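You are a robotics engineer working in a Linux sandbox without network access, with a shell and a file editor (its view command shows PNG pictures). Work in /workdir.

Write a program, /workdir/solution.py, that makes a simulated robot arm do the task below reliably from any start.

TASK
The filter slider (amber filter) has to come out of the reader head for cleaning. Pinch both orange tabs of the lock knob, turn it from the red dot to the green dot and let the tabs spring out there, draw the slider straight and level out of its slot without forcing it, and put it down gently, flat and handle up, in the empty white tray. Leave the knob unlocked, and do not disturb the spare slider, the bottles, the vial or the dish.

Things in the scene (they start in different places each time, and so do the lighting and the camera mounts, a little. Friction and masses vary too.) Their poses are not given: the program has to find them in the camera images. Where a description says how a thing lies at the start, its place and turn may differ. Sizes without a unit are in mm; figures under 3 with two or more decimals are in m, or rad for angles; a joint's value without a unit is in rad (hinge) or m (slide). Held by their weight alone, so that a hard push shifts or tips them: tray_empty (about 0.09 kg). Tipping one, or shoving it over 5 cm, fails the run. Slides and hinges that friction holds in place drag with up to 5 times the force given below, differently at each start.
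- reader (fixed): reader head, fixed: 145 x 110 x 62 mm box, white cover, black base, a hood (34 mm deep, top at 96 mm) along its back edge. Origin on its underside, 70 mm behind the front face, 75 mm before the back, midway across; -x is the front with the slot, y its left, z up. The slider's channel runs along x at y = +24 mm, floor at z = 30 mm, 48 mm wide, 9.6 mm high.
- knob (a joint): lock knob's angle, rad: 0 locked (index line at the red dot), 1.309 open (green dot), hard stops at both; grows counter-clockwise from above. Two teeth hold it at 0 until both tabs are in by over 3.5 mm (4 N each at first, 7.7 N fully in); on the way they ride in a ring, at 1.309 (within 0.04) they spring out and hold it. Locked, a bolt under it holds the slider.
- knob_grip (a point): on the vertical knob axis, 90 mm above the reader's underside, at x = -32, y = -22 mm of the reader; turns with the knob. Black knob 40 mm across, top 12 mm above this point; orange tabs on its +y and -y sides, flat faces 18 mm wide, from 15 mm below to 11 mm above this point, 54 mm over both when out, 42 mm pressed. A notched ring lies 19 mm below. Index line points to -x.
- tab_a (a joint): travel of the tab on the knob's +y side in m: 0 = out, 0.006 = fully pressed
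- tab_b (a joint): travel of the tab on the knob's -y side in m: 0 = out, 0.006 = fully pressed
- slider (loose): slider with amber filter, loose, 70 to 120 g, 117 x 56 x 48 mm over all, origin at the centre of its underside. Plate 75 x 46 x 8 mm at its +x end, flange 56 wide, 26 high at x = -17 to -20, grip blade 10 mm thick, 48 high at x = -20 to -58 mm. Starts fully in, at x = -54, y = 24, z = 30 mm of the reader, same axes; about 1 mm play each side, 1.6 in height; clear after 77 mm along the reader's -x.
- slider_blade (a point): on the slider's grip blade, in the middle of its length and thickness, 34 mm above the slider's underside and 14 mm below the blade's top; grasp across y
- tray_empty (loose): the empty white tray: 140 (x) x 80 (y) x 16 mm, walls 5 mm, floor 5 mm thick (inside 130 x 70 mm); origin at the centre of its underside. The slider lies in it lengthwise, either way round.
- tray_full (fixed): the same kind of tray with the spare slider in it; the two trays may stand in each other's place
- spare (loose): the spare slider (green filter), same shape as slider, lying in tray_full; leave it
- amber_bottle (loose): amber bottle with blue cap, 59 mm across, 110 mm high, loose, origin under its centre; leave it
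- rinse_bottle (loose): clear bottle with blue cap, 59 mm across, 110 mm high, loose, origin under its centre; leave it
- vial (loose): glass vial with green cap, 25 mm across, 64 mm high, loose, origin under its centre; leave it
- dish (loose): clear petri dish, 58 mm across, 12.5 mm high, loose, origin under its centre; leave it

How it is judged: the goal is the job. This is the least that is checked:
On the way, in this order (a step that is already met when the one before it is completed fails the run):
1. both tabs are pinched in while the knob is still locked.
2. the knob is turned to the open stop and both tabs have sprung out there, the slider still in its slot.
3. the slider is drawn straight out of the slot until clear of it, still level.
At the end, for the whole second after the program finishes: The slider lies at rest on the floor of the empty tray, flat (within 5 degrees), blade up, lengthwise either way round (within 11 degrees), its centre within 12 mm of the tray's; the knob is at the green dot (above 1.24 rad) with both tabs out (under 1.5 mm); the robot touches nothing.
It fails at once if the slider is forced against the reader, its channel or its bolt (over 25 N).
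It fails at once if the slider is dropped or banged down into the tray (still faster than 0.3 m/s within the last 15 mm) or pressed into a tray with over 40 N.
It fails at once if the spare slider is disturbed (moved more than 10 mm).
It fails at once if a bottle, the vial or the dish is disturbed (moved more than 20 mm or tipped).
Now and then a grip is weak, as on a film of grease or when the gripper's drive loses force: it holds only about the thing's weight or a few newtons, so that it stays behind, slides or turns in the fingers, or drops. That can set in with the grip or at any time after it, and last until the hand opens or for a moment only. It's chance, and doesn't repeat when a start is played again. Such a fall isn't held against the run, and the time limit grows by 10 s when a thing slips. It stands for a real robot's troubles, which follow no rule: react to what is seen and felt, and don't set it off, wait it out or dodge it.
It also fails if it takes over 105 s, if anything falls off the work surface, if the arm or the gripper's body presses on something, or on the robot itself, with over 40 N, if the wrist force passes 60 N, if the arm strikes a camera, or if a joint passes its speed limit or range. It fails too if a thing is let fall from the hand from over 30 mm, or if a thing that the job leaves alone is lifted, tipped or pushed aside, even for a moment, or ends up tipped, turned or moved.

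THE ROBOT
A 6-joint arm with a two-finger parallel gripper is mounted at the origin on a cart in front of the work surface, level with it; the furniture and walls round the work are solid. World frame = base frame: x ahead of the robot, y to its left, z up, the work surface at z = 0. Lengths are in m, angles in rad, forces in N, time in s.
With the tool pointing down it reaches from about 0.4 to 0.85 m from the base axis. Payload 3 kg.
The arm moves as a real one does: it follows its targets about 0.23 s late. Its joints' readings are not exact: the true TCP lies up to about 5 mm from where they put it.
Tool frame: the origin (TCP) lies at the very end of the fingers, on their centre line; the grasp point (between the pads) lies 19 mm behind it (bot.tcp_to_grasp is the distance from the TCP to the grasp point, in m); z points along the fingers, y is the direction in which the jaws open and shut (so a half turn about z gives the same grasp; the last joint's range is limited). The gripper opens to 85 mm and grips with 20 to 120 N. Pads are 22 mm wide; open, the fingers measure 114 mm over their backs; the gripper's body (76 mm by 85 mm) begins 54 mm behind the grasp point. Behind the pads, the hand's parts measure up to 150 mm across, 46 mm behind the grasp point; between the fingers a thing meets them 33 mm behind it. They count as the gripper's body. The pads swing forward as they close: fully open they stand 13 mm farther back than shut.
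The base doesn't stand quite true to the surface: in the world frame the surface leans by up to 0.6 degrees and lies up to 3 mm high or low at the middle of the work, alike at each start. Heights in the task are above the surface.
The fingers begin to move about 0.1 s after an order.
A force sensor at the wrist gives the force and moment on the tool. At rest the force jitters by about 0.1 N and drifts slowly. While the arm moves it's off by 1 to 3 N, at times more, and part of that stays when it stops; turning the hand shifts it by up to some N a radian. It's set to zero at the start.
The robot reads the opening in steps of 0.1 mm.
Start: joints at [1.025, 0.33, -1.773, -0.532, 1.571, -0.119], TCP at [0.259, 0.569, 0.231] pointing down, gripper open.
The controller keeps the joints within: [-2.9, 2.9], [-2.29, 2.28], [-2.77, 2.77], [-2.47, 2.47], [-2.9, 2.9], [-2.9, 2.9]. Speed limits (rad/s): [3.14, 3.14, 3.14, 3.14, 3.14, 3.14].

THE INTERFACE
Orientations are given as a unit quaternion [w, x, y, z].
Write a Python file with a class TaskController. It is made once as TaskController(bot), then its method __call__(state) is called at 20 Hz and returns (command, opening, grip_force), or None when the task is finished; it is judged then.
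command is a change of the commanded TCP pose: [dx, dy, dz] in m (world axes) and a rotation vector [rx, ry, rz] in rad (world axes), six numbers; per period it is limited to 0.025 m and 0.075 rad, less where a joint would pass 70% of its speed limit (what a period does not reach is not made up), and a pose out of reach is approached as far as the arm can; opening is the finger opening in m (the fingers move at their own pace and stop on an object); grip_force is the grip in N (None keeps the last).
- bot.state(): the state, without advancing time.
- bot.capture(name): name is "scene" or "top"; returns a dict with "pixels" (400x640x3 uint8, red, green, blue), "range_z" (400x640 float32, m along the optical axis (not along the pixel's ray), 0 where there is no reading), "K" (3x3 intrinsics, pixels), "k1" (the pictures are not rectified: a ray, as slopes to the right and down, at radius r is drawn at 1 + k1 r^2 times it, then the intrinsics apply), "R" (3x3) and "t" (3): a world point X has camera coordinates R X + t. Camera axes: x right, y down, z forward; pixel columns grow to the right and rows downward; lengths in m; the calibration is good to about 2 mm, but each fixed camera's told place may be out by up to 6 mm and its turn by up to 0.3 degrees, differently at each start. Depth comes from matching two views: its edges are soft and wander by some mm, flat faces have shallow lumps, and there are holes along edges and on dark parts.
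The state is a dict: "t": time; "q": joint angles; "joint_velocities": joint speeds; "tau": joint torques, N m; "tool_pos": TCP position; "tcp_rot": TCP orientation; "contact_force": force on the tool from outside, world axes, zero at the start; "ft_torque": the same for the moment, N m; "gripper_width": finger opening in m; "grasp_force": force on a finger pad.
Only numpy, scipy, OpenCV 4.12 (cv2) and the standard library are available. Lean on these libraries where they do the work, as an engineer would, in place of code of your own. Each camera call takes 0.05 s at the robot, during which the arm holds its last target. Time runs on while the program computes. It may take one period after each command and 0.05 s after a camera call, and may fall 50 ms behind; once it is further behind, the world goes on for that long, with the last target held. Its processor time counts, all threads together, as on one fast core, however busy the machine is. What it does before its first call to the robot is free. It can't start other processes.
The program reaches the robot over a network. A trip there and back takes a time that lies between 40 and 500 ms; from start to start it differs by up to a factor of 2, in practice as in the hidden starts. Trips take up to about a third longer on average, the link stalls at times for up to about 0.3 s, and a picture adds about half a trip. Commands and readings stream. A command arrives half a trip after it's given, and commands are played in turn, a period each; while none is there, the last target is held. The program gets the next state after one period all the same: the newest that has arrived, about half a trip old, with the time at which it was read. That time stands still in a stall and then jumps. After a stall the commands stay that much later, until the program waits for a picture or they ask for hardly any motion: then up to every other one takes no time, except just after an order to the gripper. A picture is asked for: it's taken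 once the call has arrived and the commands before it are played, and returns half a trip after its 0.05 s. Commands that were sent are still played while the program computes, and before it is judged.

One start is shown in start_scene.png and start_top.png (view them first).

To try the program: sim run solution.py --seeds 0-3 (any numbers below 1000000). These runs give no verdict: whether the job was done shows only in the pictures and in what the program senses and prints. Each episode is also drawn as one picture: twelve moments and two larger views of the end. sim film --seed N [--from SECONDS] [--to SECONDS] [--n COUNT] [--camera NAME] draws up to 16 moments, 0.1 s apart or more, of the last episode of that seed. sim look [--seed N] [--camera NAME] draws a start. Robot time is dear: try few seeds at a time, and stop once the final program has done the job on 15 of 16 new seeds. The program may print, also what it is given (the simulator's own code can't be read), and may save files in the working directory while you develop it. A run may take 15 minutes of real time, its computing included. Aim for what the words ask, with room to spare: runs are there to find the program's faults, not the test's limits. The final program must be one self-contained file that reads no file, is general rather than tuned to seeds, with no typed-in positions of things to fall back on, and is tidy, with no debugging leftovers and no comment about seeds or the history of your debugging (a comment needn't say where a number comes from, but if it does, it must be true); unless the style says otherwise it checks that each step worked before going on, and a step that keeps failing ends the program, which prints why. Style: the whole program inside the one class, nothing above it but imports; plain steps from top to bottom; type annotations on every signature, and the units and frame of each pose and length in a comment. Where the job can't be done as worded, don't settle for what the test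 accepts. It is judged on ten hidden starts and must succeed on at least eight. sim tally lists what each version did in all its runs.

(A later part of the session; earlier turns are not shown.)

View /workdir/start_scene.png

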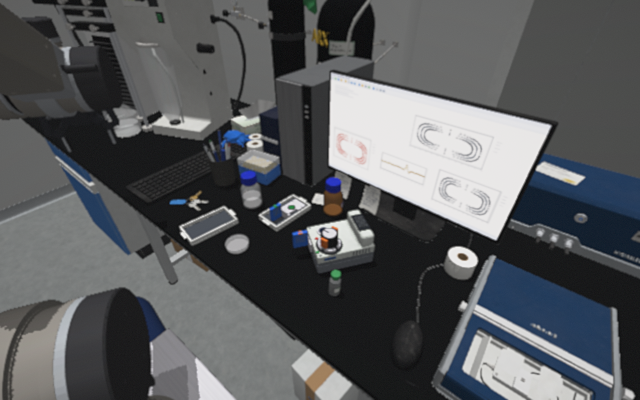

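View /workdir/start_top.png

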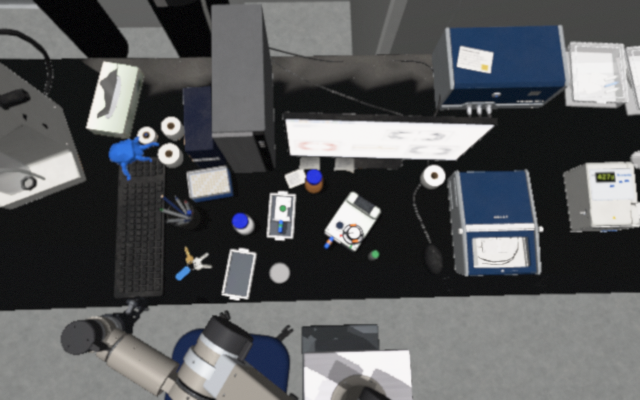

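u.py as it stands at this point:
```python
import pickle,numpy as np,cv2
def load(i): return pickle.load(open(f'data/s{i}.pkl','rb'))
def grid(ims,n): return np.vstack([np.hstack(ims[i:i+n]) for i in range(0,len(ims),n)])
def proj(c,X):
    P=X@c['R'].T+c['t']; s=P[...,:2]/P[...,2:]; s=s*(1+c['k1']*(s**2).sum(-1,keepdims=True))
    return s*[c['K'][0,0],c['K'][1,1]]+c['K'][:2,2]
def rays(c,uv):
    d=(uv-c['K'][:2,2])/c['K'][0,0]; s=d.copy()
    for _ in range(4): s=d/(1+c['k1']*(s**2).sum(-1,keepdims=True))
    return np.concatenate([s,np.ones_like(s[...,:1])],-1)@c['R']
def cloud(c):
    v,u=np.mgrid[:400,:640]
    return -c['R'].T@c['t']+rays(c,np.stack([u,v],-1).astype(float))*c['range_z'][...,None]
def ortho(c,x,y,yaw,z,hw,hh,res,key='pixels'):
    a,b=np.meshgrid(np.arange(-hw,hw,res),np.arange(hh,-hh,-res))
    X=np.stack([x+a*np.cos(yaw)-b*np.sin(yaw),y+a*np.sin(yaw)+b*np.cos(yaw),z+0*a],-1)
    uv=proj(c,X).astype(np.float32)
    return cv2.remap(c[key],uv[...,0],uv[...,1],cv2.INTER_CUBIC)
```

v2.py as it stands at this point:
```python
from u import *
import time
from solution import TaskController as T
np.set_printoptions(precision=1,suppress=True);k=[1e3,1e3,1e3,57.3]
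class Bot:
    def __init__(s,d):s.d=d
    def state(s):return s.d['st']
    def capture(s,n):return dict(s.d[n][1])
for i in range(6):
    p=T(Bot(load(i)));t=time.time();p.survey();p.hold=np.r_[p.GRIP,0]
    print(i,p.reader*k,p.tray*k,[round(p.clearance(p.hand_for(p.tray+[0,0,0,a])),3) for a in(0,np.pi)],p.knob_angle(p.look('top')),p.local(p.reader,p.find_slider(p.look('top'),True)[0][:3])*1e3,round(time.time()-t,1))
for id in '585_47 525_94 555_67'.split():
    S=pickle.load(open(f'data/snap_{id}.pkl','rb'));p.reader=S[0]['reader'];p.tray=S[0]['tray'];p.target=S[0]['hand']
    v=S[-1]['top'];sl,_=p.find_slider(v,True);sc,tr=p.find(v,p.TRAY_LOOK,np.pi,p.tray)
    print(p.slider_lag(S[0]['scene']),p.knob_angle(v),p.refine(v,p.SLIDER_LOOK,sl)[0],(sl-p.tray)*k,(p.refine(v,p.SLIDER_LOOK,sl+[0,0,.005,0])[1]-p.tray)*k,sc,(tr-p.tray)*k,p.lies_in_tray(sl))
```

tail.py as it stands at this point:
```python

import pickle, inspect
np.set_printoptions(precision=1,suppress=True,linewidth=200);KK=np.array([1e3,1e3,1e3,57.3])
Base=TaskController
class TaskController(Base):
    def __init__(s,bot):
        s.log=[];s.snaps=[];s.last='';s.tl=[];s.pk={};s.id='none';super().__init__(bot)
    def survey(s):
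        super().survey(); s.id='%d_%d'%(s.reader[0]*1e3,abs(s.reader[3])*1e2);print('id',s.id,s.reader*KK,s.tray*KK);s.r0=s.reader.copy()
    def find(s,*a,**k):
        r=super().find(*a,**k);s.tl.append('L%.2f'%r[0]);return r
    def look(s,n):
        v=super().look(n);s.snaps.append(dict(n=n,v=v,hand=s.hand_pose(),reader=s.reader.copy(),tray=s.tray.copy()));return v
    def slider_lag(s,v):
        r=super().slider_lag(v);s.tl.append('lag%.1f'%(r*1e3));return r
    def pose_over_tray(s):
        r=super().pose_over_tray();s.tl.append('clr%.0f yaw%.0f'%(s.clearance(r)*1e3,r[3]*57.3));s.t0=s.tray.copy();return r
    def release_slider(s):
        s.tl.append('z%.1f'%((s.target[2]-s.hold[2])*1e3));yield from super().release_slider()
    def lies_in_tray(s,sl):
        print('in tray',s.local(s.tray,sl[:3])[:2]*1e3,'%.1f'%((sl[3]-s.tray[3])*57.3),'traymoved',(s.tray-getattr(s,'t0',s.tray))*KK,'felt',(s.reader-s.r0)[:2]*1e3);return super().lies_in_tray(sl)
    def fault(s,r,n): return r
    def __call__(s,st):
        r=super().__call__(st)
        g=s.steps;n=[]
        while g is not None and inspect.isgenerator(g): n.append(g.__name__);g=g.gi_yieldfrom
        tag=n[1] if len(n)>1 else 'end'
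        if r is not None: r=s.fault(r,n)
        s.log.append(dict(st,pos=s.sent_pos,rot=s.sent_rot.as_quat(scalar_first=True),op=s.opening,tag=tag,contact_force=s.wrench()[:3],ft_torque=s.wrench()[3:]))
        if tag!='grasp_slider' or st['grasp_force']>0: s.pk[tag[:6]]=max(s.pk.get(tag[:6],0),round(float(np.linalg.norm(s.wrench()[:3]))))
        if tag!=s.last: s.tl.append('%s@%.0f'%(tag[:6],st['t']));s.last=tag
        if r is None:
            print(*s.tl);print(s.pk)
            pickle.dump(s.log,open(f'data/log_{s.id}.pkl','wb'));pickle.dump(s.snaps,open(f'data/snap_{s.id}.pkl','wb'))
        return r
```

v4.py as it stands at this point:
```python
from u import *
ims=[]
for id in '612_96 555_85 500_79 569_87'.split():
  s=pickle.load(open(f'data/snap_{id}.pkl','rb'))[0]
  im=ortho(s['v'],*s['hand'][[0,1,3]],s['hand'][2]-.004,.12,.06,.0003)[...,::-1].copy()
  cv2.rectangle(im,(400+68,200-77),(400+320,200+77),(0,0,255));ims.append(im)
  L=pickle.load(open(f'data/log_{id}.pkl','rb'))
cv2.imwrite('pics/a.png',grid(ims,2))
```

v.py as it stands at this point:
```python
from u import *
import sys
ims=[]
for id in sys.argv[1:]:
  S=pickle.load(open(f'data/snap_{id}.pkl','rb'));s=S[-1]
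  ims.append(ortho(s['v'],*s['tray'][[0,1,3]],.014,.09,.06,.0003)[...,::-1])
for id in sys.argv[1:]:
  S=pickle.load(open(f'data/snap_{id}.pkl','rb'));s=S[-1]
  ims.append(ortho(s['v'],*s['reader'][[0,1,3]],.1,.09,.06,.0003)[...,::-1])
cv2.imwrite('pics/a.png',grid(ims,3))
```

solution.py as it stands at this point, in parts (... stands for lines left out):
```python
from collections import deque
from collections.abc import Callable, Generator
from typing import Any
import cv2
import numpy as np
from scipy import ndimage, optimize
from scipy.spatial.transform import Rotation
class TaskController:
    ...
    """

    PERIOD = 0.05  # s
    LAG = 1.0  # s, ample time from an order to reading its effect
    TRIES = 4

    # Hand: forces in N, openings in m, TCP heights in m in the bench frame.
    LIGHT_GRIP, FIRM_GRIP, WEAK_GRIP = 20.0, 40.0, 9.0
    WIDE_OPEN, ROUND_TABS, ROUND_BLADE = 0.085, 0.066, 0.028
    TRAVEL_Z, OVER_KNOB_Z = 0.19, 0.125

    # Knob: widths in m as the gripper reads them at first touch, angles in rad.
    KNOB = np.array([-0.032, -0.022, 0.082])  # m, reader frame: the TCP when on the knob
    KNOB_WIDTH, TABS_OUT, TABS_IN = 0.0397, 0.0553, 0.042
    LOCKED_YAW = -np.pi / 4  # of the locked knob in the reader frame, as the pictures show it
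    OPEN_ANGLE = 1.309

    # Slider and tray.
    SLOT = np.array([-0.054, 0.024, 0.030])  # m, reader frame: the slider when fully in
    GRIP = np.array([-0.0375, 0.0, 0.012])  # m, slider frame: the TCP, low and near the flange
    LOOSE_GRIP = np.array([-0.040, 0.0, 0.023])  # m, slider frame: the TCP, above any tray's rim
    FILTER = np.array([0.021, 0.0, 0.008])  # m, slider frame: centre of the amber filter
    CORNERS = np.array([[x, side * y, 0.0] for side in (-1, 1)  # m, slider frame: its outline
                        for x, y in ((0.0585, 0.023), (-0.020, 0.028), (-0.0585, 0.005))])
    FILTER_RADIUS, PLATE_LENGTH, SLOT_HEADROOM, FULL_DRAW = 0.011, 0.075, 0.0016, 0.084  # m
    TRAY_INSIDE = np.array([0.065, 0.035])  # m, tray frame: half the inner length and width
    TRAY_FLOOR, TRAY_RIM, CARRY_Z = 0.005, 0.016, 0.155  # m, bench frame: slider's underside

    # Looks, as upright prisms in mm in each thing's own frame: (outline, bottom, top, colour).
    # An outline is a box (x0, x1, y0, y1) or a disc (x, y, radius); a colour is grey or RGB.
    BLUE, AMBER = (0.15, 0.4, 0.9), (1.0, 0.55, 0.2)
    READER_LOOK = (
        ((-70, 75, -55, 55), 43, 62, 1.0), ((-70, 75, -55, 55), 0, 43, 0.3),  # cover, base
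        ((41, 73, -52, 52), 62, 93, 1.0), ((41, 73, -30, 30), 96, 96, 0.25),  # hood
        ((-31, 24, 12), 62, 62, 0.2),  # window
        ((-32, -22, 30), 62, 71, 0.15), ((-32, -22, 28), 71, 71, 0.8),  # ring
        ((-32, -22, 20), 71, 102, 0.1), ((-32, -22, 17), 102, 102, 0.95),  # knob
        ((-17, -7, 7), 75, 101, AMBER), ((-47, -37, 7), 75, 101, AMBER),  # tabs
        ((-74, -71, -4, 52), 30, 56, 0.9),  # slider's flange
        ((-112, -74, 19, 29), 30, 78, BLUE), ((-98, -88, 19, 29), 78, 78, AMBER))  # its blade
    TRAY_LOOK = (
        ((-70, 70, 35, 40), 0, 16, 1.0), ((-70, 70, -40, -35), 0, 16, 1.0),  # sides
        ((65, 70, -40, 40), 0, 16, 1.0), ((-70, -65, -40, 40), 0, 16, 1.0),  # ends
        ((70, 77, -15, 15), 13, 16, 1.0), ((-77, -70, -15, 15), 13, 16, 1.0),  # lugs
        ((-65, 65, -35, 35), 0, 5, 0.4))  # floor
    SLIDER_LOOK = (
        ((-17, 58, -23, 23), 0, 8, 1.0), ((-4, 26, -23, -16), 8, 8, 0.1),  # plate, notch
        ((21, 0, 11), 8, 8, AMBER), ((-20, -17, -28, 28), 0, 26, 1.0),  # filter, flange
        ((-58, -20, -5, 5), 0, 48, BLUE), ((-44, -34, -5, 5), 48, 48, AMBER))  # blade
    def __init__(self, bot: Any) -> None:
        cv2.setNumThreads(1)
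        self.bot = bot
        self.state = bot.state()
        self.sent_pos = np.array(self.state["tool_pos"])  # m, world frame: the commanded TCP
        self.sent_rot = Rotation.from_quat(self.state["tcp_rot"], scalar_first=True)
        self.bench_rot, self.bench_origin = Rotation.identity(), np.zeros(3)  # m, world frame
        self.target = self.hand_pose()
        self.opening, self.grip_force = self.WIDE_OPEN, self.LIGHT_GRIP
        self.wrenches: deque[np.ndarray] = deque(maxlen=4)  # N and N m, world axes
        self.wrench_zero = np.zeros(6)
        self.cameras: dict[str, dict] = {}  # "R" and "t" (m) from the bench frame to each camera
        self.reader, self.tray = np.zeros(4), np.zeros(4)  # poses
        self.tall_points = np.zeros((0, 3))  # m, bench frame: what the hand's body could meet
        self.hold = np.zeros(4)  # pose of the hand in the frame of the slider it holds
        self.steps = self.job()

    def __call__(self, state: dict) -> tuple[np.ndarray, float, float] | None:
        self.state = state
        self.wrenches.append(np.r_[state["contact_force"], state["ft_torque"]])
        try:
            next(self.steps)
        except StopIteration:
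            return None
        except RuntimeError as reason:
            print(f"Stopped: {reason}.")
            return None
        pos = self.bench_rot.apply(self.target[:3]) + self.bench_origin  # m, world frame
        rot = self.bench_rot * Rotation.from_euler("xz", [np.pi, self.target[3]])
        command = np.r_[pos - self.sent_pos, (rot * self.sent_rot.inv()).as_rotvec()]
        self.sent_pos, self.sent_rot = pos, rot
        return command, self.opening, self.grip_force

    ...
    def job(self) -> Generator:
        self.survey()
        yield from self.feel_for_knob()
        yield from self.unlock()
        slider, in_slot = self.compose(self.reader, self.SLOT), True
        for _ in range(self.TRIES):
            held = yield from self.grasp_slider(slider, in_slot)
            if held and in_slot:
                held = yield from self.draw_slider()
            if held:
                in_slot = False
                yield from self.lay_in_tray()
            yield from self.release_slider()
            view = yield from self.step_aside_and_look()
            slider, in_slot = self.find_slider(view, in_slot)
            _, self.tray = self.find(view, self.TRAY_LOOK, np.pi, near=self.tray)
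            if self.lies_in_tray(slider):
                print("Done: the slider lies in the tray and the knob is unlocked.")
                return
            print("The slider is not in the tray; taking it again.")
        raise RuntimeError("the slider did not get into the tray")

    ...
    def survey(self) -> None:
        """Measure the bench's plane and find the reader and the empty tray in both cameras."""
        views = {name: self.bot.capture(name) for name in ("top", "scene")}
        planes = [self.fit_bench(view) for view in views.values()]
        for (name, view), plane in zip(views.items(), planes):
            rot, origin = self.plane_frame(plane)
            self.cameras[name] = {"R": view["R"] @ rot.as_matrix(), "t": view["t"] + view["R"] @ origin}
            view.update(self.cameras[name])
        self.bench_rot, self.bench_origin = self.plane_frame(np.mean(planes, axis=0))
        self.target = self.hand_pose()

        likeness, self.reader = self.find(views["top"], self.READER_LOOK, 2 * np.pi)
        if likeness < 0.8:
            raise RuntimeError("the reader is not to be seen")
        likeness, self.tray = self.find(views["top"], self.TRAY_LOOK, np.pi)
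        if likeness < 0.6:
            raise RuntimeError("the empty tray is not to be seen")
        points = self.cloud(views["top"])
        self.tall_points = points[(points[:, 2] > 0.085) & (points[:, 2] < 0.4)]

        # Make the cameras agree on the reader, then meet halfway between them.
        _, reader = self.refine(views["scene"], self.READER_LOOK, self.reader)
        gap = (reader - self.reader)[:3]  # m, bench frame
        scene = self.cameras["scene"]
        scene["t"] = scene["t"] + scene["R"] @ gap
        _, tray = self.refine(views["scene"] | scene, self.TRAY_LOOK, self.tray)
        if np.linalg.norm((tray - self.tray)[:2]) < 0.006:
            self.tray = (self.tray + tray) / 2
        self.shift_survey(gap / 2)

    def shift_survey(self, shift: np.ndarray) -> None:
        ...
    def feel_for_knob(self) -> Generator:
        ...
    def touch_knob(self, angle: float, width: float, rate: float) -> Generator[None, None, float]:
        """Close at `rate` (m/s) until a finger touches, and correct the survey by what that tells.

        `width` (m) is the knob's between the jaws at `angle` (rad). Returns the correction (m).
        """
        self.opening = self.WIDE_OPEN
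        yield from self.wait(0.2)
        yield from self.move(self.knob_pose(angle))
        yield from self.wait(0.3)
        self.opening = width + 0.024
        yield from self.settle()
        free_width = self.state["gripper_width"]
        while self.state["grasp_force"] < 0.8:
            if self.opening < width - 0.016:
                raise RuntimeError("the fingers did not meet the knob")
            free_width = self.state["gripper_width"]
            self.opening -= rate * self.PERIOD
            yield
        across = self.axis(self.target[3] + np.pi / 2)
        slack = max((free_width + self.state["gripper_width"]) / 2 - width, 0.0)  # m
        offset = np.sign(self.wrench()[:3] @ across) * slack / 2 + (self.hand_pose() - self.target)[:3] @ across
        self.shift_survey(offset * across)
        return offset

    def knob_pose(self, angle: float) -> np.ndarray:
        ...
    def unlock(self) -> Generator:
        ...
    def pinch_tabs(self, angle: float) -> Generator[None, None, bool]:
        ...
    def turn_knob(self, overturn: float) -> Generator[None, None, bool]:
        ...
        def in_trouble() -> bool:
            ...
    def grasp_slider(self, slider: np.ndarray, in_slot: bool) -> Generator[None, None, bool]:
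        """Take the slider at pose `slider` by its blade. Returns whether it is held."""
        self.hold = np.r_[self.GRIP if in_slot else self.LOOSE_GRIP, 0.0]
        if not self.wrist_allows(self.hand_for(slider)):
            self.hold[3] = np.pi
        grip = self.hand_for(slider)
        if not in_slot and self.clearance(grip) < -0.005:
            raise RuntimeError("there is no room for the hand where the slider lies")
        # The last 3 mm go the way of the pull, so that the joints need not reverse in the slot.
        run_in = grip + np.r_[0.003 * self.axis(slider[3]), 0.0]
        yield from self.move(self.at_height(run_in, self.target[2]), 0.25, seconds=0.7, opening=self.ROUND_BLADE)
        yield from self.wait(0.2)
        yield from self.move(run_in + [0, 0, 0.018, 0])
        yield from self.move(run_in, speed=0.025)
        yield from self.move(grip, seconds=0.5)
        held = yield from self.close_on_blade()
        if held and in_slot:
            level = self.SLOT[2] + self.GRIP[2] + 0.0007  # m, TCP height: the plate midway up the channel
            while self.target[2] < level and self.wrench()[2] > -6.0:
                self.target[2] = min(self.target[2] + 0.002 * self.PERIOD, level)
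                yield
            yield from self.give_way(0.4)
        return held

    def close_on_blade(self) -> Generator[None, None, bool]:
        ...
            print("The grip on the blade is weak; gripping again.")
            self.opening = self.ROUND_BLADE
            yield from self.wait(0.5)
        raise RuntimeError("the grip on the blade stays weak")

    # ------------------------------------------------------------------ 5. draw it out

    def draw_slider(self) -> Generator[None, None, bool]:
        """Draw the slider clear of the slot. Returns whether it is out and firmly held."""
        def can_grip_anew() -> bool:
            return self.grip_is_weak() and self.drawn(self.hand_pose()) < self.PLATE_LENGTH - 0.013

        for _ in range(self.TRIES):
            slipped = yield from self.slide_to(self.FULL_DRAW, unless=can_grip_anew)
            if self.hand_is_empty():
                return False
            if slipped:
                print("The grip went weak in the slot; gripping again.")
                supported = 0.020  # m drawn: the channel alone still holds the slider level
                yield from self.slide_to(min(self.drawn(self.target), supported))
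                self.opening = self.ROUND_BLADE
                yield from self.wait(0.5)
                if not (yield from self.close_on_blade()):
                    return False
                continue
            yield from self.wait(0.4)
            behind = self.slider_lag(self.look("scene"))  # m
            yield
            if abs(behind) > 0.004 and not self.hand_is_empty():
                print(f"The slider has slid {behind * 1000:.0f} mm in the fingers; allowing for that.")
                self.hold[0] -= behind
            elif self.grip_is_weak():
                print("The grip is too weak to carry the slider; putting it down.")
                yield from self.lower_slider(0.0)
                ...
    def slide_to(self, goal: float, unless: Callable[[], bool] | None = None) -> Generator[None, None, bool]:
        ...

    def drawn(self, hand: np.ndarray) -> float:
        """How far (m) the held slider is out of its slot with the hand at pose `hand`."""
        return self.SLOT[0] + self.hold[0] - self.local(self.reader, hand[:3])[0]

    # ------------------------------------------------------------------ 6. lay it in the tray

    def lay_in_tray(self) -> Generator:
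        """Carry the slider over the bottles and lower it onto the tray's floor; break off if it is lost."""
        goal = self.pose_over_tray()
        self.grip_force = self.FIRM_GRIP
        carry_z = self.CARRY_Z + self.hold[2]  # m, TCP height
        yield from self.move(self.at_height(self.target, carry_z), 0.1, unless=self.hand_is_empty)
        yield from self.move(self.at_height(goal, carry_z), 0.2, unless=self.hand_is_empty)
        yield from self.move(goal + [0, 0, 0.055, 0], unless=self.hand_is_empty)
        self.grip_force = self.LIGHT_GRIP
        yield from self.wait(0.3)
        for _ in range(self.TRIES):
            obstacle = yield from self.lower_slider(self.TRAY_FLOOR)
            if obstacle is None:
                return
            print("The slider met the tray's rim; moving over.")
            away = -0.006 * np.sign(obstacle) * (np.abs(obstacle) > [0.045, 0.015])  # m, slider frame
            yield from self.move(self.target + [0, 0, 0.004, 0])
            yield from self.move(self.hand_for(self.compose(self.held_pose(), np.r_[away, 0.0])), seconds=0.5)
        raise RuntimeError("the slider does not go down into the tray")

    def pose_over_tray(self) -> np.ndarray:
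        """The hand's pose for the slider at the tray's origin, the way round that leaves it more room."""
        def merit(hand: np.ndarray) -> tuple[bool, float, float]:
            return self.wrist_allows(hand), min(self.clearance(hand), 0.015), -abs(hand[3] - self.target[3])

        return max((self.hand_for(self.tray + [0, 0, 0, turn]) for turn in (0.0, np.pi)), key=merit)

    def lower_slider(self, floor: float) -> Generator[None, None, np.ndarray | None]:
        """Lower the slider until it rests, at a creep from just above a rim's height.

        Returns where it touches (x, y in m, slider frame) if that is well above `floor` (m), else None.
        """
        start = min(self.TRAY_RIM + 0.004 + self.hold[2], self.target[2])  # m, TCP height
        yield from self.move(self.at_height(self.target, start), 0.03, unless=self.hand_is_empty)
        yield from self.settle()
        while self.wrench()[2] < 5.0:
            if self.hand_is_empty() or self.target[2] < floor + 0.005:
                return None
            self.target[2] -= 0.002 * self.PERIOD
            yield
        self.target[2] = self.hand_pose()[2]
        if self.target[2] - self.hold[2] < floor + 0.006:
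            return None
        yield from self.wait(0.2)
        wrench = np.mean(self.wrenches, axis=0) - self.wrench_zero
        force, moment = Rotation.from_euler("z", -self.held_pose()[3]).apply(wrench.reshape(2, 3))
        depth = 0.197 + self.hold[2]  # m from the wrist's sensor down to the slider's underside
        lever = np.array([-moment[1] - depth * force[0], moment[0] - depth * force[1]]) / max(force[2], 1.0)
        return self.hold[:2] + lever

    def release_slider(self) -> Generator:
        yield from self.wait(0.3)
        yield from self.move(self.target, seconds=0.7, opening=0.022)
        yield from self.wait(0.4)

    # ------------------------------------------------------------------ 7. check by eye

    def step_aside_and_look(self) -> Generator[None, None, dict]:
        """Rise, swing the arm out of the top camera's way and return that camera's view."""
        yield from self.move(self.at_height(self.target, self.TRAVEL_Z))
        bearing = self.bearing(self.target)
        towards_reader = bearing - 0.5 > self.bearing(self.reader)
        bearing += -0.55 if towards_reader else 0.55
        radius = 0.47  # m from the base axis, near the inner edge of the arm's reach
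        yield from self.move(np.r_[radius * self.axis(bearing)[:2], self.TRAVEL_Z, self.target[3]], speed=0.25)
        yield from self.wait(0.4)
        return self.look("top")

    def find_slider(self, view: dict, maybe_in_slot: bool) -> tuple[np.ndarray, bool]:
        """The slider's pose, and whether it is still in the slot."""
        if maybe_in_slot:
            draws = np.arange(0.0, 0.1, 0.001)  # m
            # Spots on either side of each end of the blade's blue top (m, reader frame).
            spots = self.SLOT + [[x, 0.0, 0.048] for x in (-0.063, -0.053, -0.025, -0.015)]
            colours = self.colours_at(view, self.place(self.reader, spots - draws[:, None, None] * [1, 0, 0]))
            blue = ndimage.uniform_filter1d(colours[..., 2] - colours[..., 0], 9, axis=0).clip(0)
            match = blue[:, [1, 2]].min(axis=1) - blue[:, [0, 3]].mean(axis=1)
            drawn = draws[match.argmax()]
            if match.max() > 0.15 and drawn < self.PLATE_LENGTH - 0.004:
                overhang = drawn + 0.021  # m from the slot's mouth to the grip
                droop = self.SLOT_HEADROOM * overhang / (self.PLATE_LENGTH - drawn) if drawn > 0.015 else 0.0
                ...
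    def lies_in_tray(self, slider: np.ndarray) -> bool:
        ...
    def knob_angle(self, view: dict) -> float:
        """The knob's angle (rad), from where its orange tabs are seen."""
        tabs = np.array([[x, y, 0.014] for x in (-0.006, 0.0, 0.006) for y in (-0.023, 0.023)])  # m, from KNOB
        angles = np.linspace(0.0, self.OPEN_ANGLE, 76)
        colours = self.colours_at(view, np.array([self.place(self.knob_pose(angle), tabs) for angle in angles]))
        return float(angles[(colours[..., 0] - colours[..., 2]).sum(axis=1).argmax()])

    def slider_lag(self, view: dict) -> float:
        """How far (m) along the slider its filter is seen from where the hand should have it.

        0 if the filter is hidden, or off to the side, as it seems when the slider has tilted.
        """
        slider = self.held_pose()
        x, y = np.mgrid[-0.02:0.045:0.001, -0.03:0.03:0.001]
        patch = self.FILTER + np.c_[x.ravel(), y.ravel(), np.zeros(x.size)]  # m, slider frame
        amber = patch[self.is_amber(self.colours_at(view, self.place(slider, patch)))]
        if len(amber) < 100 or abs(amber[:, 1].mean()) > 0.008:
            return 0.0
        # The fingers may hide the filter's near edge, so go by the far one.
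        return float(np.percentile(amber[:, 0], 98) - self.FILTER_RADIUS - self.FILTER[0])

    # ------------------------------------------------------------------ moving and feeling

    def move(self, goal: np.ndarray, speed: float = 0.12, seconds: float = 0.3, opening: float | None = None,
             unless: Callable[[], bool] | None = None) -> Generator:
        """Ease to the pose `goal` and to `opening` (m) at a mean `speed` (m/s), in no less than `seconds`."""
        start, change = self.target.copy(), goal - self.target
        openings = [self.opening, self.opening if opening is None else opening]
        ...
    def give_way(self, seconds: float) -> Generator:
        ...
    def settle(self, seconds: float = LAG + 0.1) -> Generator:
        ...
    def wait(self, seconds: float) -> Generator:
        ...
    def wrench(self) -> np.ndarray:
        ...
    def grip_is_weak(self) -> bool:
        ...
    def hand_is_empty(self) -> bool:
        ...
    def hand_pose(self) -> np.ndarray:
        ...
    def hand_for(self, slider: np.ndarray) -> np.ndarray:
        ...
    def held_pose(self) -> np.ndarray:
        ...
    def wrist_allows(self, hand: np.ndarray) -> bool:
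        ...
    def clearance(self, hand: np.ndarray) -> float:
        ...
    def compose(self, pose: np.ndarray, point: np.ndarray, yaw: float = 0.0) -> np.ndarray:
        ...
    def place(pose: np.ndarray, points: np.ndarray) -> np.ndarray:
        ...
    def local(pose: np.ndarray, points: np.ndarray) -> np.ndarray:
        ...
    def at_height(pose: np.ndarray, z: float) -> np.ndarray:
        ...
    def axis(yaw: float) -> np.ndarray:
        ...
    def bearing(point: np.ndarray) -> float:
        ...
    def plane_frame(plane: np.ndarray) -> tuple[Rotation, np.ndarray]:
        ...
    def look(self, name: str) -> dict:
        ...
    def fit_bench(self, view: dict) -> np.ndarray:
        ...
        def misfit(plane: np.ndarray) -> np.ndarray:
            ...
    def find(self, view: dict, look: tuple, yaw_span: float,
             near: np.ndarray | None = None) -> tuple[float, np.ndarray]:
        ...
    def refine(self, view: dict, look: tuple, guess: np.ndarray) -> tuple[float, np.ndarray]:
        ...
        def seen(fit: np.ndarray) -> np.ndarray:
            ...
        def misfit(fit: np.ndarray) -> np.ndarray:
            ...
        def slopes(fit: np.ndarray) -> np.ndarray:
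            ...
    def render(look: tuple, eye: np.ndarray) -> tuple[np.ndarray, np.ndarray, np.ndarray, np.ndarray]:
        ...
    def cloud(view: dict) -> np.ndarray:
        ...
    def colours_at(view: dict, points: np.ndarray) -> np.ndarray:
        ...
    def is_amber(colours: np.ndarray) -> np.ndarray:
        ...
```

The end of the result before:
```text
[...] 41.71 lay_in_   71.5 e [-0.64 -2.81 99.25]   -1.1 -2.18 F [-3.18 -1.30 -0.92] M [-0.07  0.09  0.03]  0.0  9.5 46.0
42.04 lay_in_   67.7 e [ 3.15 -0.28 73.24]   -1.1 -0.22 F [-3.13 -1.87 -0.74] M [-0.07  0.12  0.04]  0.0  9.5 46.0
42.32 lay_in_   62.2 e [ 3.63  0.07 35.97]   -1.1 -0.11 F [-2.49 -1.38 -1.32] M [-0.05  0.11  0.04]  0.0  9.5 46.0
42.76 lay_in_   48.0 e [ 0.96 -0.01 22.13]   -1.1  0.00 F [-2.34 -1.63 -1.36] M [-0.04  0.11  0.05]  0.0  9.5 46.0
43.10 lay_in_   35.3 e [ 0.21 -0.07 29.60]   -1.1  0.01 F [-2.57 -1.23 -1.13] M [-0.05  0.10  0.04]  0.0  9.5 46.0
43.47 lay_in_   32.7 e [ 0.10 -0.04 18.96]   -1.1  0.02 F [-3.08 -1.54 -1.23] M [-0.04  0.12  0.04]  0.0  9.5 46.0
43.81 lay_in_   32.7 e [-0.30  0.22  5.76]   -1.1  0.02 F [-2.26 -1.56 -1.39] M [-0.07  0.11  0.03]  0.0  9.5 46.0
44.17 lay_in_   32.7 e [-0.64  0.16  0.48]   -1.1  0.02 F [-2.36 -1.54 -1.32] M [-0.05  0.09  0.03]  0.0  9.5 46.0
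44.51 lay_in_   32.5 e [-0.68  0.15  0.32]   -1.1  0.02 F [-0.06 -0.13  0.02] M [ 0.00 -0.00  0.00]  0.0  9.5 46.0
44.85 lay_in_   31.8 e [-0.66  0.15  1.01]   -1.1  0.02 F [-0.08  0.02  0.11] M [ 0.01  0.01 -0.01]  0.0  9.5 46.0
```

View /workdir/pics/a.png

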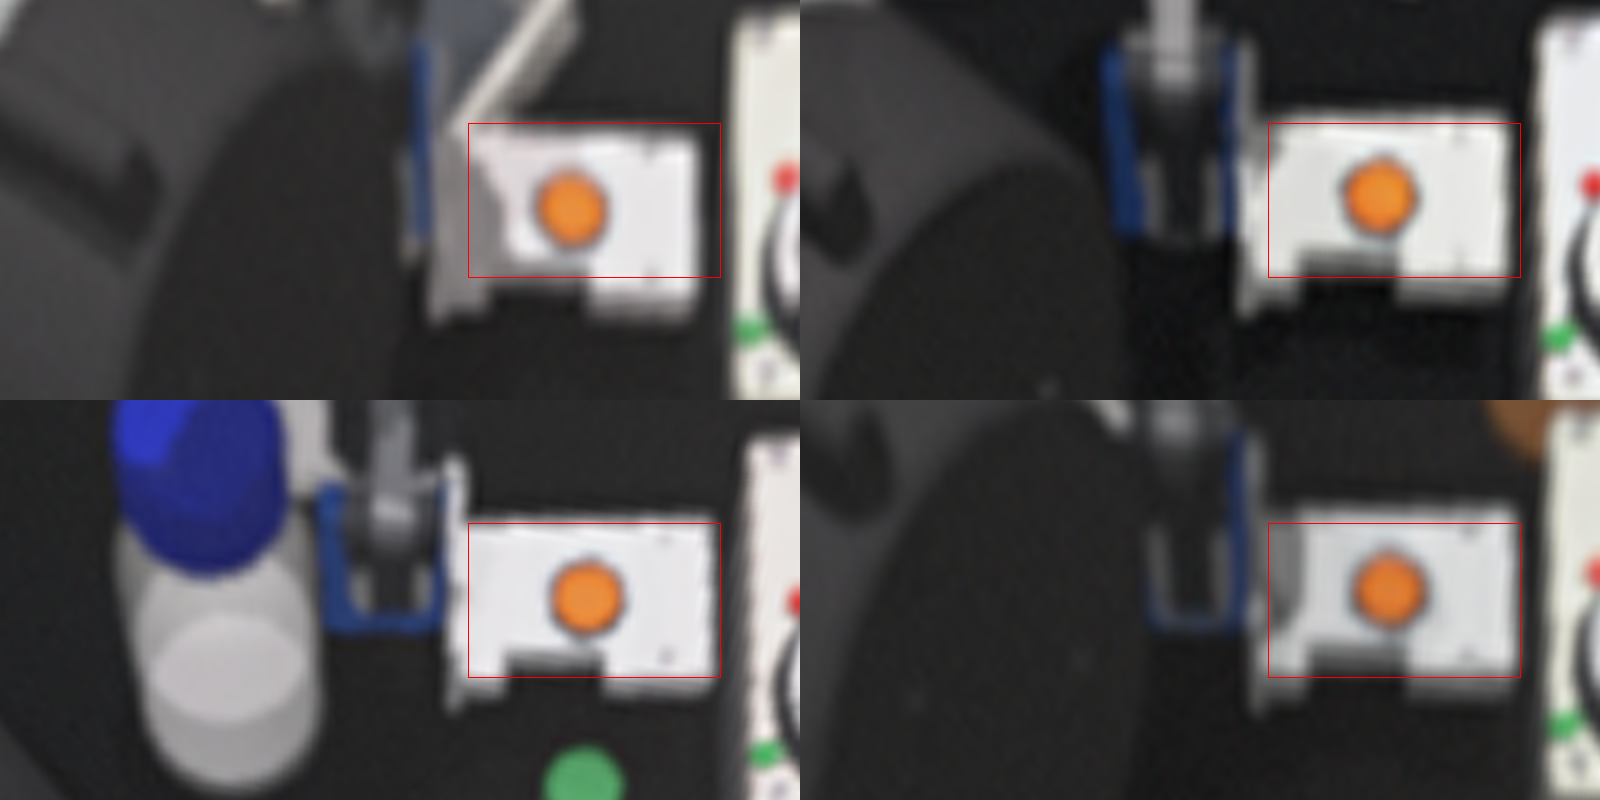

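```bash
cd /workdir; cat > ed.py <<'E'
s=open('solution.py').read()
def r(a,b):
    global s
    assert s.count(a)==1,a
    s=s.replace(a,b)
def between(a,b,new):
    global s
    i=s.index(a);j=s.index(b,i);s=s[:i]+new+s[j:]
r("    LIGHT_GRIP, FIRM_GRIP, WEAK_GRIP = 20.0, 40.0, 9.0\n","    GRIP_FORCE, WEAK_GRIP = 20.0, 9.0  # light, so that a tilted slider can pivot flat in the fingers\n")
r("self.opening, self.grip_force = self.WIDE_OPEN, self.LIGHT_GRIP","self.opening = self.WIDE_OPEN")
r("return command, self.opening, self.grip_force","return command, self.opening, self.GRIP_FORCE")
r("in the frame of the slider it holds\n","in the frame of the slider it holds\n        self.sag = 0.0  # m that the held slider's tip hangs low\n")
r("    FILTER = np.array([0.021, 0.0, 0.008])  # m, slider frame: centre of the amber filter\n","    FILTER = np.array([0.021, 0.0, 0.008])  # m, slider frame: centre of the amber filter\n    TIP = np.array([0.0585, 0.0, 0.0])  # m, slider frame: the plate's far lower edge\n")
r("slider's underside\n\n    # Looks","slider's underside\n    TRAY_TRIM = np.array([-0.0025, 0.0, 0.0])  # m, bench frame: offsets the arm's measured mean miss at the tray\n\n    # Looks")
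between('''        _, tray = self.refine(views["scene"]''',"        self.shift_survey(gap / 2)","")
r("        self.hold = np.r_[self.GRIP if in_slot else self.LOOSE_GRIP, 0.0]\n","        self.hold, self.sag = np.r_[self.GRIP if in_slot else self.LOOSE_GRIP, 0.0], 0.0\n")
r('behind = self.slider_lag(self.look("scene"))  # m','behind, self.sag = self.slip_seen(self.look("scene"))  # m')
between("    def lay_in_tray","    def release_slider",'''    def lay_in_tray(self) -> Generator:
        """Carry the slider over the bottles and lower it onto the tray's floor; break off if it is lost."""
        goal = self.pose_over_tray()
        goal[:3] += self.tip_shortfall(self.sag) * self.axis(goal[3] - self.hold[3])
        carry_z = self.CARRY_Z + self.hold[2]  # m, TCP height
        yield from self.move(self.at_height(self.target, carry_z), speed=0.1, unless=self.hand_is_empty)
        yield from self.move(self.at_height(goal, carry_z), speed=0.2, unless=self.hand_is_empty)
        yield from self.move(goal + [0, 0, 0.055, 0], unless=self.hand_is_empty)
        yield from self.wait(0.3)
        for attempt in range(self.TRIES):
            touch = yield from self.lower_slider(self.TRAY_FLOOR, mind_tip=attempt == 0)
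            if touch is None:
                return
            print("The slider touches above the tray's floor; moving over.")
            away = -0.005 * np.sign(touch) * (np.abs(touch) > [0.040, 0.015])  # m, slider frame
            if attempt == 0 and away[0]:
                away[1] = 0.0  # an end may touch with either of its corners
            yield from self.move(self.target + [0, 0, 0.004, 0])
            yield from self.wait(0.2)
            yield from self.move(self.hand_for(self.compose(self.held_pose(), np.r_[away, 0.0])), seconds=0.5)
        raise RuntimeError("the slider does not go down into the tray")

    def pose_over_tray(self) -> np.ndarray:
        """The hand's pose for the slider at the tray's origin, the way round that leaves it more room."""
        def merit(hand: np.ndarray) -> tuple[bool, float, float]:
            return self.wrist_allows(hand), min(self.clearance(hand), 0.012), -abs(hand[3] - self.target[3])

        return max((self.hand_for(self.tray + [*self.TRAY_TRIM, turn]) for turn in (0.0, np.pi)), key=merit)

    def lower_slider(self, floor: float, mind_tip: bool) -> Generator[None, None, np.ndarray | None]:
        """Lower the slider until it rests, at a creep from just above a rim's height.

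        A tip that touches first makes the slider pivot flat; with `mind_tip`, one that touches too
        early ends the descent. Returns where the slider touches (x, y in m, slider frame) if it has
        stopped well above `floor` (m, bench frame), else None.
        """
        def lowered_to(z: float) -> np.ndarray:
            """The target at TCP height `z` (m), drawn back so that a resting tip doesn't shove the tray."""
            before, after = np.clip(np.array([self.target[2], z]) - resting_z, 0.0, self.sag)
            back = self.tip_shortfall(before) - self.tip_shortfall(after)  # m
            return self.at_height(self.target, z) - np.r_[back * self.axis(self.held_pose()[3]), 0.0]

        resting_z = floor + self.hold[2]  # m, TCP height
        creep_z = min(self.TRAY_RIM + 0.004 + self.hold[2], self.target[2])  # m, TCP height
        yield from self.settle(0.7)
        yield from self.move(lowered_to(creep_z), speed=0.025, unless=self.hand_is_empty)
        while not self.hand_is_empty() and self.target[2] > floor + 0.005:
            load, touch = self.support()
            height = self.hand_pose()[2] - resting_z  # m
            heel_load = load * (self.TIP[0] - touch[0]) / (2 * self.TIP[0])  # N
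            tip_too_early = mind_tip and load > 3.0 and height - self.sag > 0.006
            if (load > 4.0 and heel_load > 2.5) or load > 14.0 or tip_too_early:
                self.target[2] = resting_z + height
                return touch if height > 0.006 else None
            self.target = lowered_to(self.target[2] - 0.002 * self.PERIOD)
            yield
        return None

    def tip_shortfall(self, sag: float) -> float:
        """How much less far (m) the slider's tip reaches when it hangs `sag` (m) low."""
        reach, _, rise = self.TIP - self.pivot()  # m, slider frame
        return float(reach - np.sqrt(reach ** 2 + rise ** 2 - (rise - sag) ** 2))

    def pivot(self) -> np.ndarray:
        """The middle of the pads (m, slider frame), about which the slider turns when it slips."""
        return self.hold[:3] + [0.0, 0.0, self.bot.tcp_to_grasp]

    def support(self) -> tuple[float, np.ndarray]:
        """The upward force on the held slider (N) and where it acts (x, y in m, slider frame)."""
        wrench = np.mean(self.wrenches, axis=0) - self.wrench_zero
        force, moment = Rotation.from_euler("z", -self.held_pose()[3]).apply(wrench.reshape(2, 3))
        depth = 0.197 + self.hold[2]  # m from the wrist's sensor down to the slider's underside
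        lever = np.array([-moment[1] - depth * force[0], moment[0] - depth * force[1]]) / max(force[2], 1.0)
        return float(force[2]), self.hold[:2] + lever

''')
between("    def slider_lag","    # ------------------------------------------------------------------ moving",'''    def slip_seen(self, view: dict) -> tuple[float, float]:
        """How far (m) the held slider has slid along itself and its tip has sunk, going by its filter.

        Both are 0 if the filter is hidden.
        """
        slider = self.held_pose()
        x, y = np.mgrid[-0.045:0.045:0.001, -0.05:0.025:0.001]
        patch = self.FILTER + np.c_[x.ravel(), y.ravel(), np.zeros(x.size)]  # m, slider frame
        amber = patch[self.is_amber(self.colours_at(view, self.place(slider, patch)))]
        if len(amber) < 150:
            return 0.0, 0.0
        # The fingers may hide the filter's near edge, so go by the far one.
        seen = np.r_[np.percentile(amber[:, 0], 98) - self.FILTER_RADIUS, amber[:, 1:].mean(axis=0)]
        ray = seen - self.local(slider, -view["R"].T @ view["t"])
        found = seen - ray * seen[1] / ray[1] - self.pivot()  # m from the pivot, in the blade's plane
        due = self.FILTER - self.pivot()
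        radius = np.linalg.norm(due)
        pitch = np.arcsin(due[2] / radius) - np.arcsin(np.clip(found[2] / radius, -1, 1))
        tilt = Rotation.from_euler("y", np.clip(pitch, 0.0, 0.5))
        tip = self.TIP - self.pivot()
        return float(found[0] - tilt.apply(due)[0]), float(tip[2] - tilt.apply(tip)[2])

''')
r("self.lower_slider(0.0)","self.lower_slider(0.0, mind_tip=False)")
r("deque(maxlen=4)","deque(maxlen=3)")
open('solution.py','w').write(s)
t=open('tail.py').read()
t=t.replace("def slider_lag(s,v):\n        r=super().slider_lag(v);s.tl.append('lag%.1f'%(r*1e3))","def slip_seen(s,v):\n        r=super().slip_seen(v);s.tl.append('lag%.1f sag%.1f xclr%.0f'%(r[0]*1e3,r[1]*1e3,s.clearance(s.target)*1e3))")
open('tail.py','w').write(t)
E
python3 ed.py; cat > v2.py <<'E'
from u import *
from solution import TaskController as T
p=T.__new__(T);p.hold=np.r_[p.GRIP,0]
class B: tcp_to_grasp=.0187
p.bot=B
for id in '612_96 555_85 500_79 569_87'.split():
    S=pickle.load(open(f'data/snap_{id}.pkl','rb'));p.reader=S[0]['reader'];p.target=p.hand_for(p.compose(p.reader,p.SLOT-[.084,0,-.0007]))
    print(p.slip_seen(S[0]['v']),p.knob_angle(S[-1]['v']))
E
python3 v2.py
cat > faults.py <<'E'

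Dev=TaskController
class TaskController(Dev):
    """test harness: imitates slips by loosening the fingers"""
    n=0
    def kind(s): return FAULTS.get(s.id[:3])
    def pose_over_tray(s):
        r=super().pose_over_tray()
        if s.kind()=='rim': r[0]+=.009
        if s.kind()=='side': r[1]+=.009
        return r
    def fault(s,r,n):
        k=s.kind();c,o,f=r
        if k=='tilt' and 'draw_slider' in n:
            # lift against the channel's ceiling near the mouth: turns the slider in the fingers
            if .060<s.drawn(s.target) and s.n<14: c=c+[0,0,.0008,0,0,0];s.n+=1
            elif s.drawn(s.target)>.082 and s.n<16: c=c-[0,0,.0056,0,0,0];s.n+=1
        if k=='knob' and s.n<999:
            if 'turn_knob' in n:
                s.n+=1
                if s.n>16:o=max(o,.05)
            elif s.n: s.n=999
        if k=='slot' and s.n<999:
            if 'slide_to' in n and (s.n or s.drawn(s.target)>.04): s.n=1;o=.0105
            elif s.n: s.n=999
        if k=='drop' and s.n<999 and 'lay_in_tray' in n:
            s.n+=1
            if 2<s.n<10:o=.02
            if s.n>10:s.n=999
        return c,o,f
E
(cat solution.py tail.py faults.py; echo "FAULTS={'612':'tilt','555':'knob','500':'slot','569':'rim'}") > dev.py; sim run dev.py --seeds 4-7
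```

```text
(-0.0011843408877067127, 0.003157576016763062) 1.2915466666666664
(-0.0001333285507183965, 0.0) 1.2391866666666664
(0.0006794932679852206, 0.0) 1.2217333333333331
(0.0008518002308869344, 0.0) 1.2391866666666664
seed 4: ran (75.49 s, 1.88 s of it while the program computed)
  peaks (forces smoothed over 0.04 s; joint_speed as a share of its limit): {'wrist_N': 27.84, 'joint_speed': 0.42}
  printed:
    id 612_96 [612.1 -65.9   0.  -55.1] [572.8 136.1   0.   -1.3]
    The slider touches above the tray's floor; moving over.
    The slider touches above the tray's floor; moving over.
    The slider touches above the tray's floor; moving over.
    in tray [-0.2  0.6] -0.6 traymoved [-2.3  0.   0.   0.1] felt [7.  0.7]
    Done: the slider lies in the tray and the knob is unlocked.
    L0.98 L0.96 feel_f@0 unlock@16 grasp_@24 draw_s@31 lag-3.2 sag0.3 xclr80 clr25 yaw-1 lay_in@38 z5.0 releas@68 step_a@69 L0.91 L0.71 end@72
    {'feel_f': 17, 'unlock': 31, 'grasp_': 3, 'draw_s': 8, 'lay_in': 17, 'releas': 24, 'step_a': 2, 'end': 1}
seed 5: ran (72.21 s, 1.89 s of it while the program computed)
  peaks (forces smoothed over 0.04 s; joint_speed as a share of its limit): {'wrist_N': 26.61, 'joint_speed': 0.42}
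  printed:
    id 555_85 [555.9 -56.5   0.  -48.8] [480.5 371.    0.  -10.8]
    The tabs did not spring out at the green dot; turning again.
    in tray [3.5 2. ] 0.5 traymoved [-0.4 -0.5  0.   0. ] felt [2.5 1.8]
    Done: the slider lies in the tray and the knob is unlocked.
    L0.97 L0.97 feel_f@0 unlock@17 grasp_@37 draw_s@43 lag-0.1 sag0.0 xclr47 clr43 yaw-11 lay_in@51 z5.8 releas@65 step_a@66 L0.83 L0.73 end@69
    {'feel_f': 28, 'unlock': 17, 'grasp_': 2, 'draw_s': 5, 'lay_in': 5, 'releas': 13, 'step_a': 3, 'end': 1}
seed 6: ran (71.07 s, 2.11 s of it while the program computed)
  peaks (forces smoothed over 0.04 s; joint_speed as a share of its limit): {'wrist_N': 22.28, 'joint_speed': 0.42}
  printed:
    id 500_79 [ 500.8 -108.     0.   -45.3] [449.2 248.2   0.   14.2]
    The grip went weak in the slot; gripping again.
    The slider has slid -5 mm in the fingers; allowing for that.
    in tray [ 0.9 -0.9] 0.5 traymoved [-0.3 -0.6  0.   0. ] felt [2.5 1.3]
    Done: the slider lies in the tray and the knob is unlocked.
    L0.97 L0.97 feel_f@0 unlock@17 grasp_@25 draw_s@32 lag-5.2 sag0.0 xclr-11 lag-0.1 sag0.0 xclr-6 clr71 yaw14 lay_in@51 z7.8 releas@64 step_a@65 L0.90 L0.70 end@68
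    {'feel_f': 23, 'unlock': 18, 'grasp_': 5, 'draw_s': 9, 'lay_in': 5, 'releas': 16, 'step_a': 3, 'end': 2}
seed 7: ran (65.0 s, 1.97 s of it while the program computed)
  peaks (forces smoothed over 0.04 s; joint_speed as a share of its limit): {'wrist_N': 20.62, 'joint_speed': 0.41}
  printed:
    id 569_87 [569.8 -50.9   0.  -50.1] [567.5 248.8   0.   -8.8]
    The slider touches above the tray's floor; moving over.
    in tray [4.7 2.6] 1.0 traymoved [-0.7 -0.2  0.   0. ] felt [4.7 2.5]
    Done: the slider lies in the tray and the knob is unlocked.
    L0.97 L0.96 feel_f@0 unlock@16 grasp_@24 draw_s@31 lag0.9 sag0.0 xclr-12 clr13 yaw-9 lay_in@39 z4.8 releas@58 step_a@59 L0.82 L0.71 end@62
    {'feel_f': 19, 'unlock': 19, 'grasp_': 4, 'draw_s': 4, 'lay_in': 5, 'releas': 14, 'step_a': 2, 'end': 0}
seed 4 drawn, picture: /workdir/pics/film_20_4.png
seed 5 drawn, picture: /workdir/pics/film_20_5.png
seed 6 drawn, picture: /workdir/pics/film_20_6.png
seed 7 drawn, picture: /workdir/pics/film_20_7.png
4 run
```

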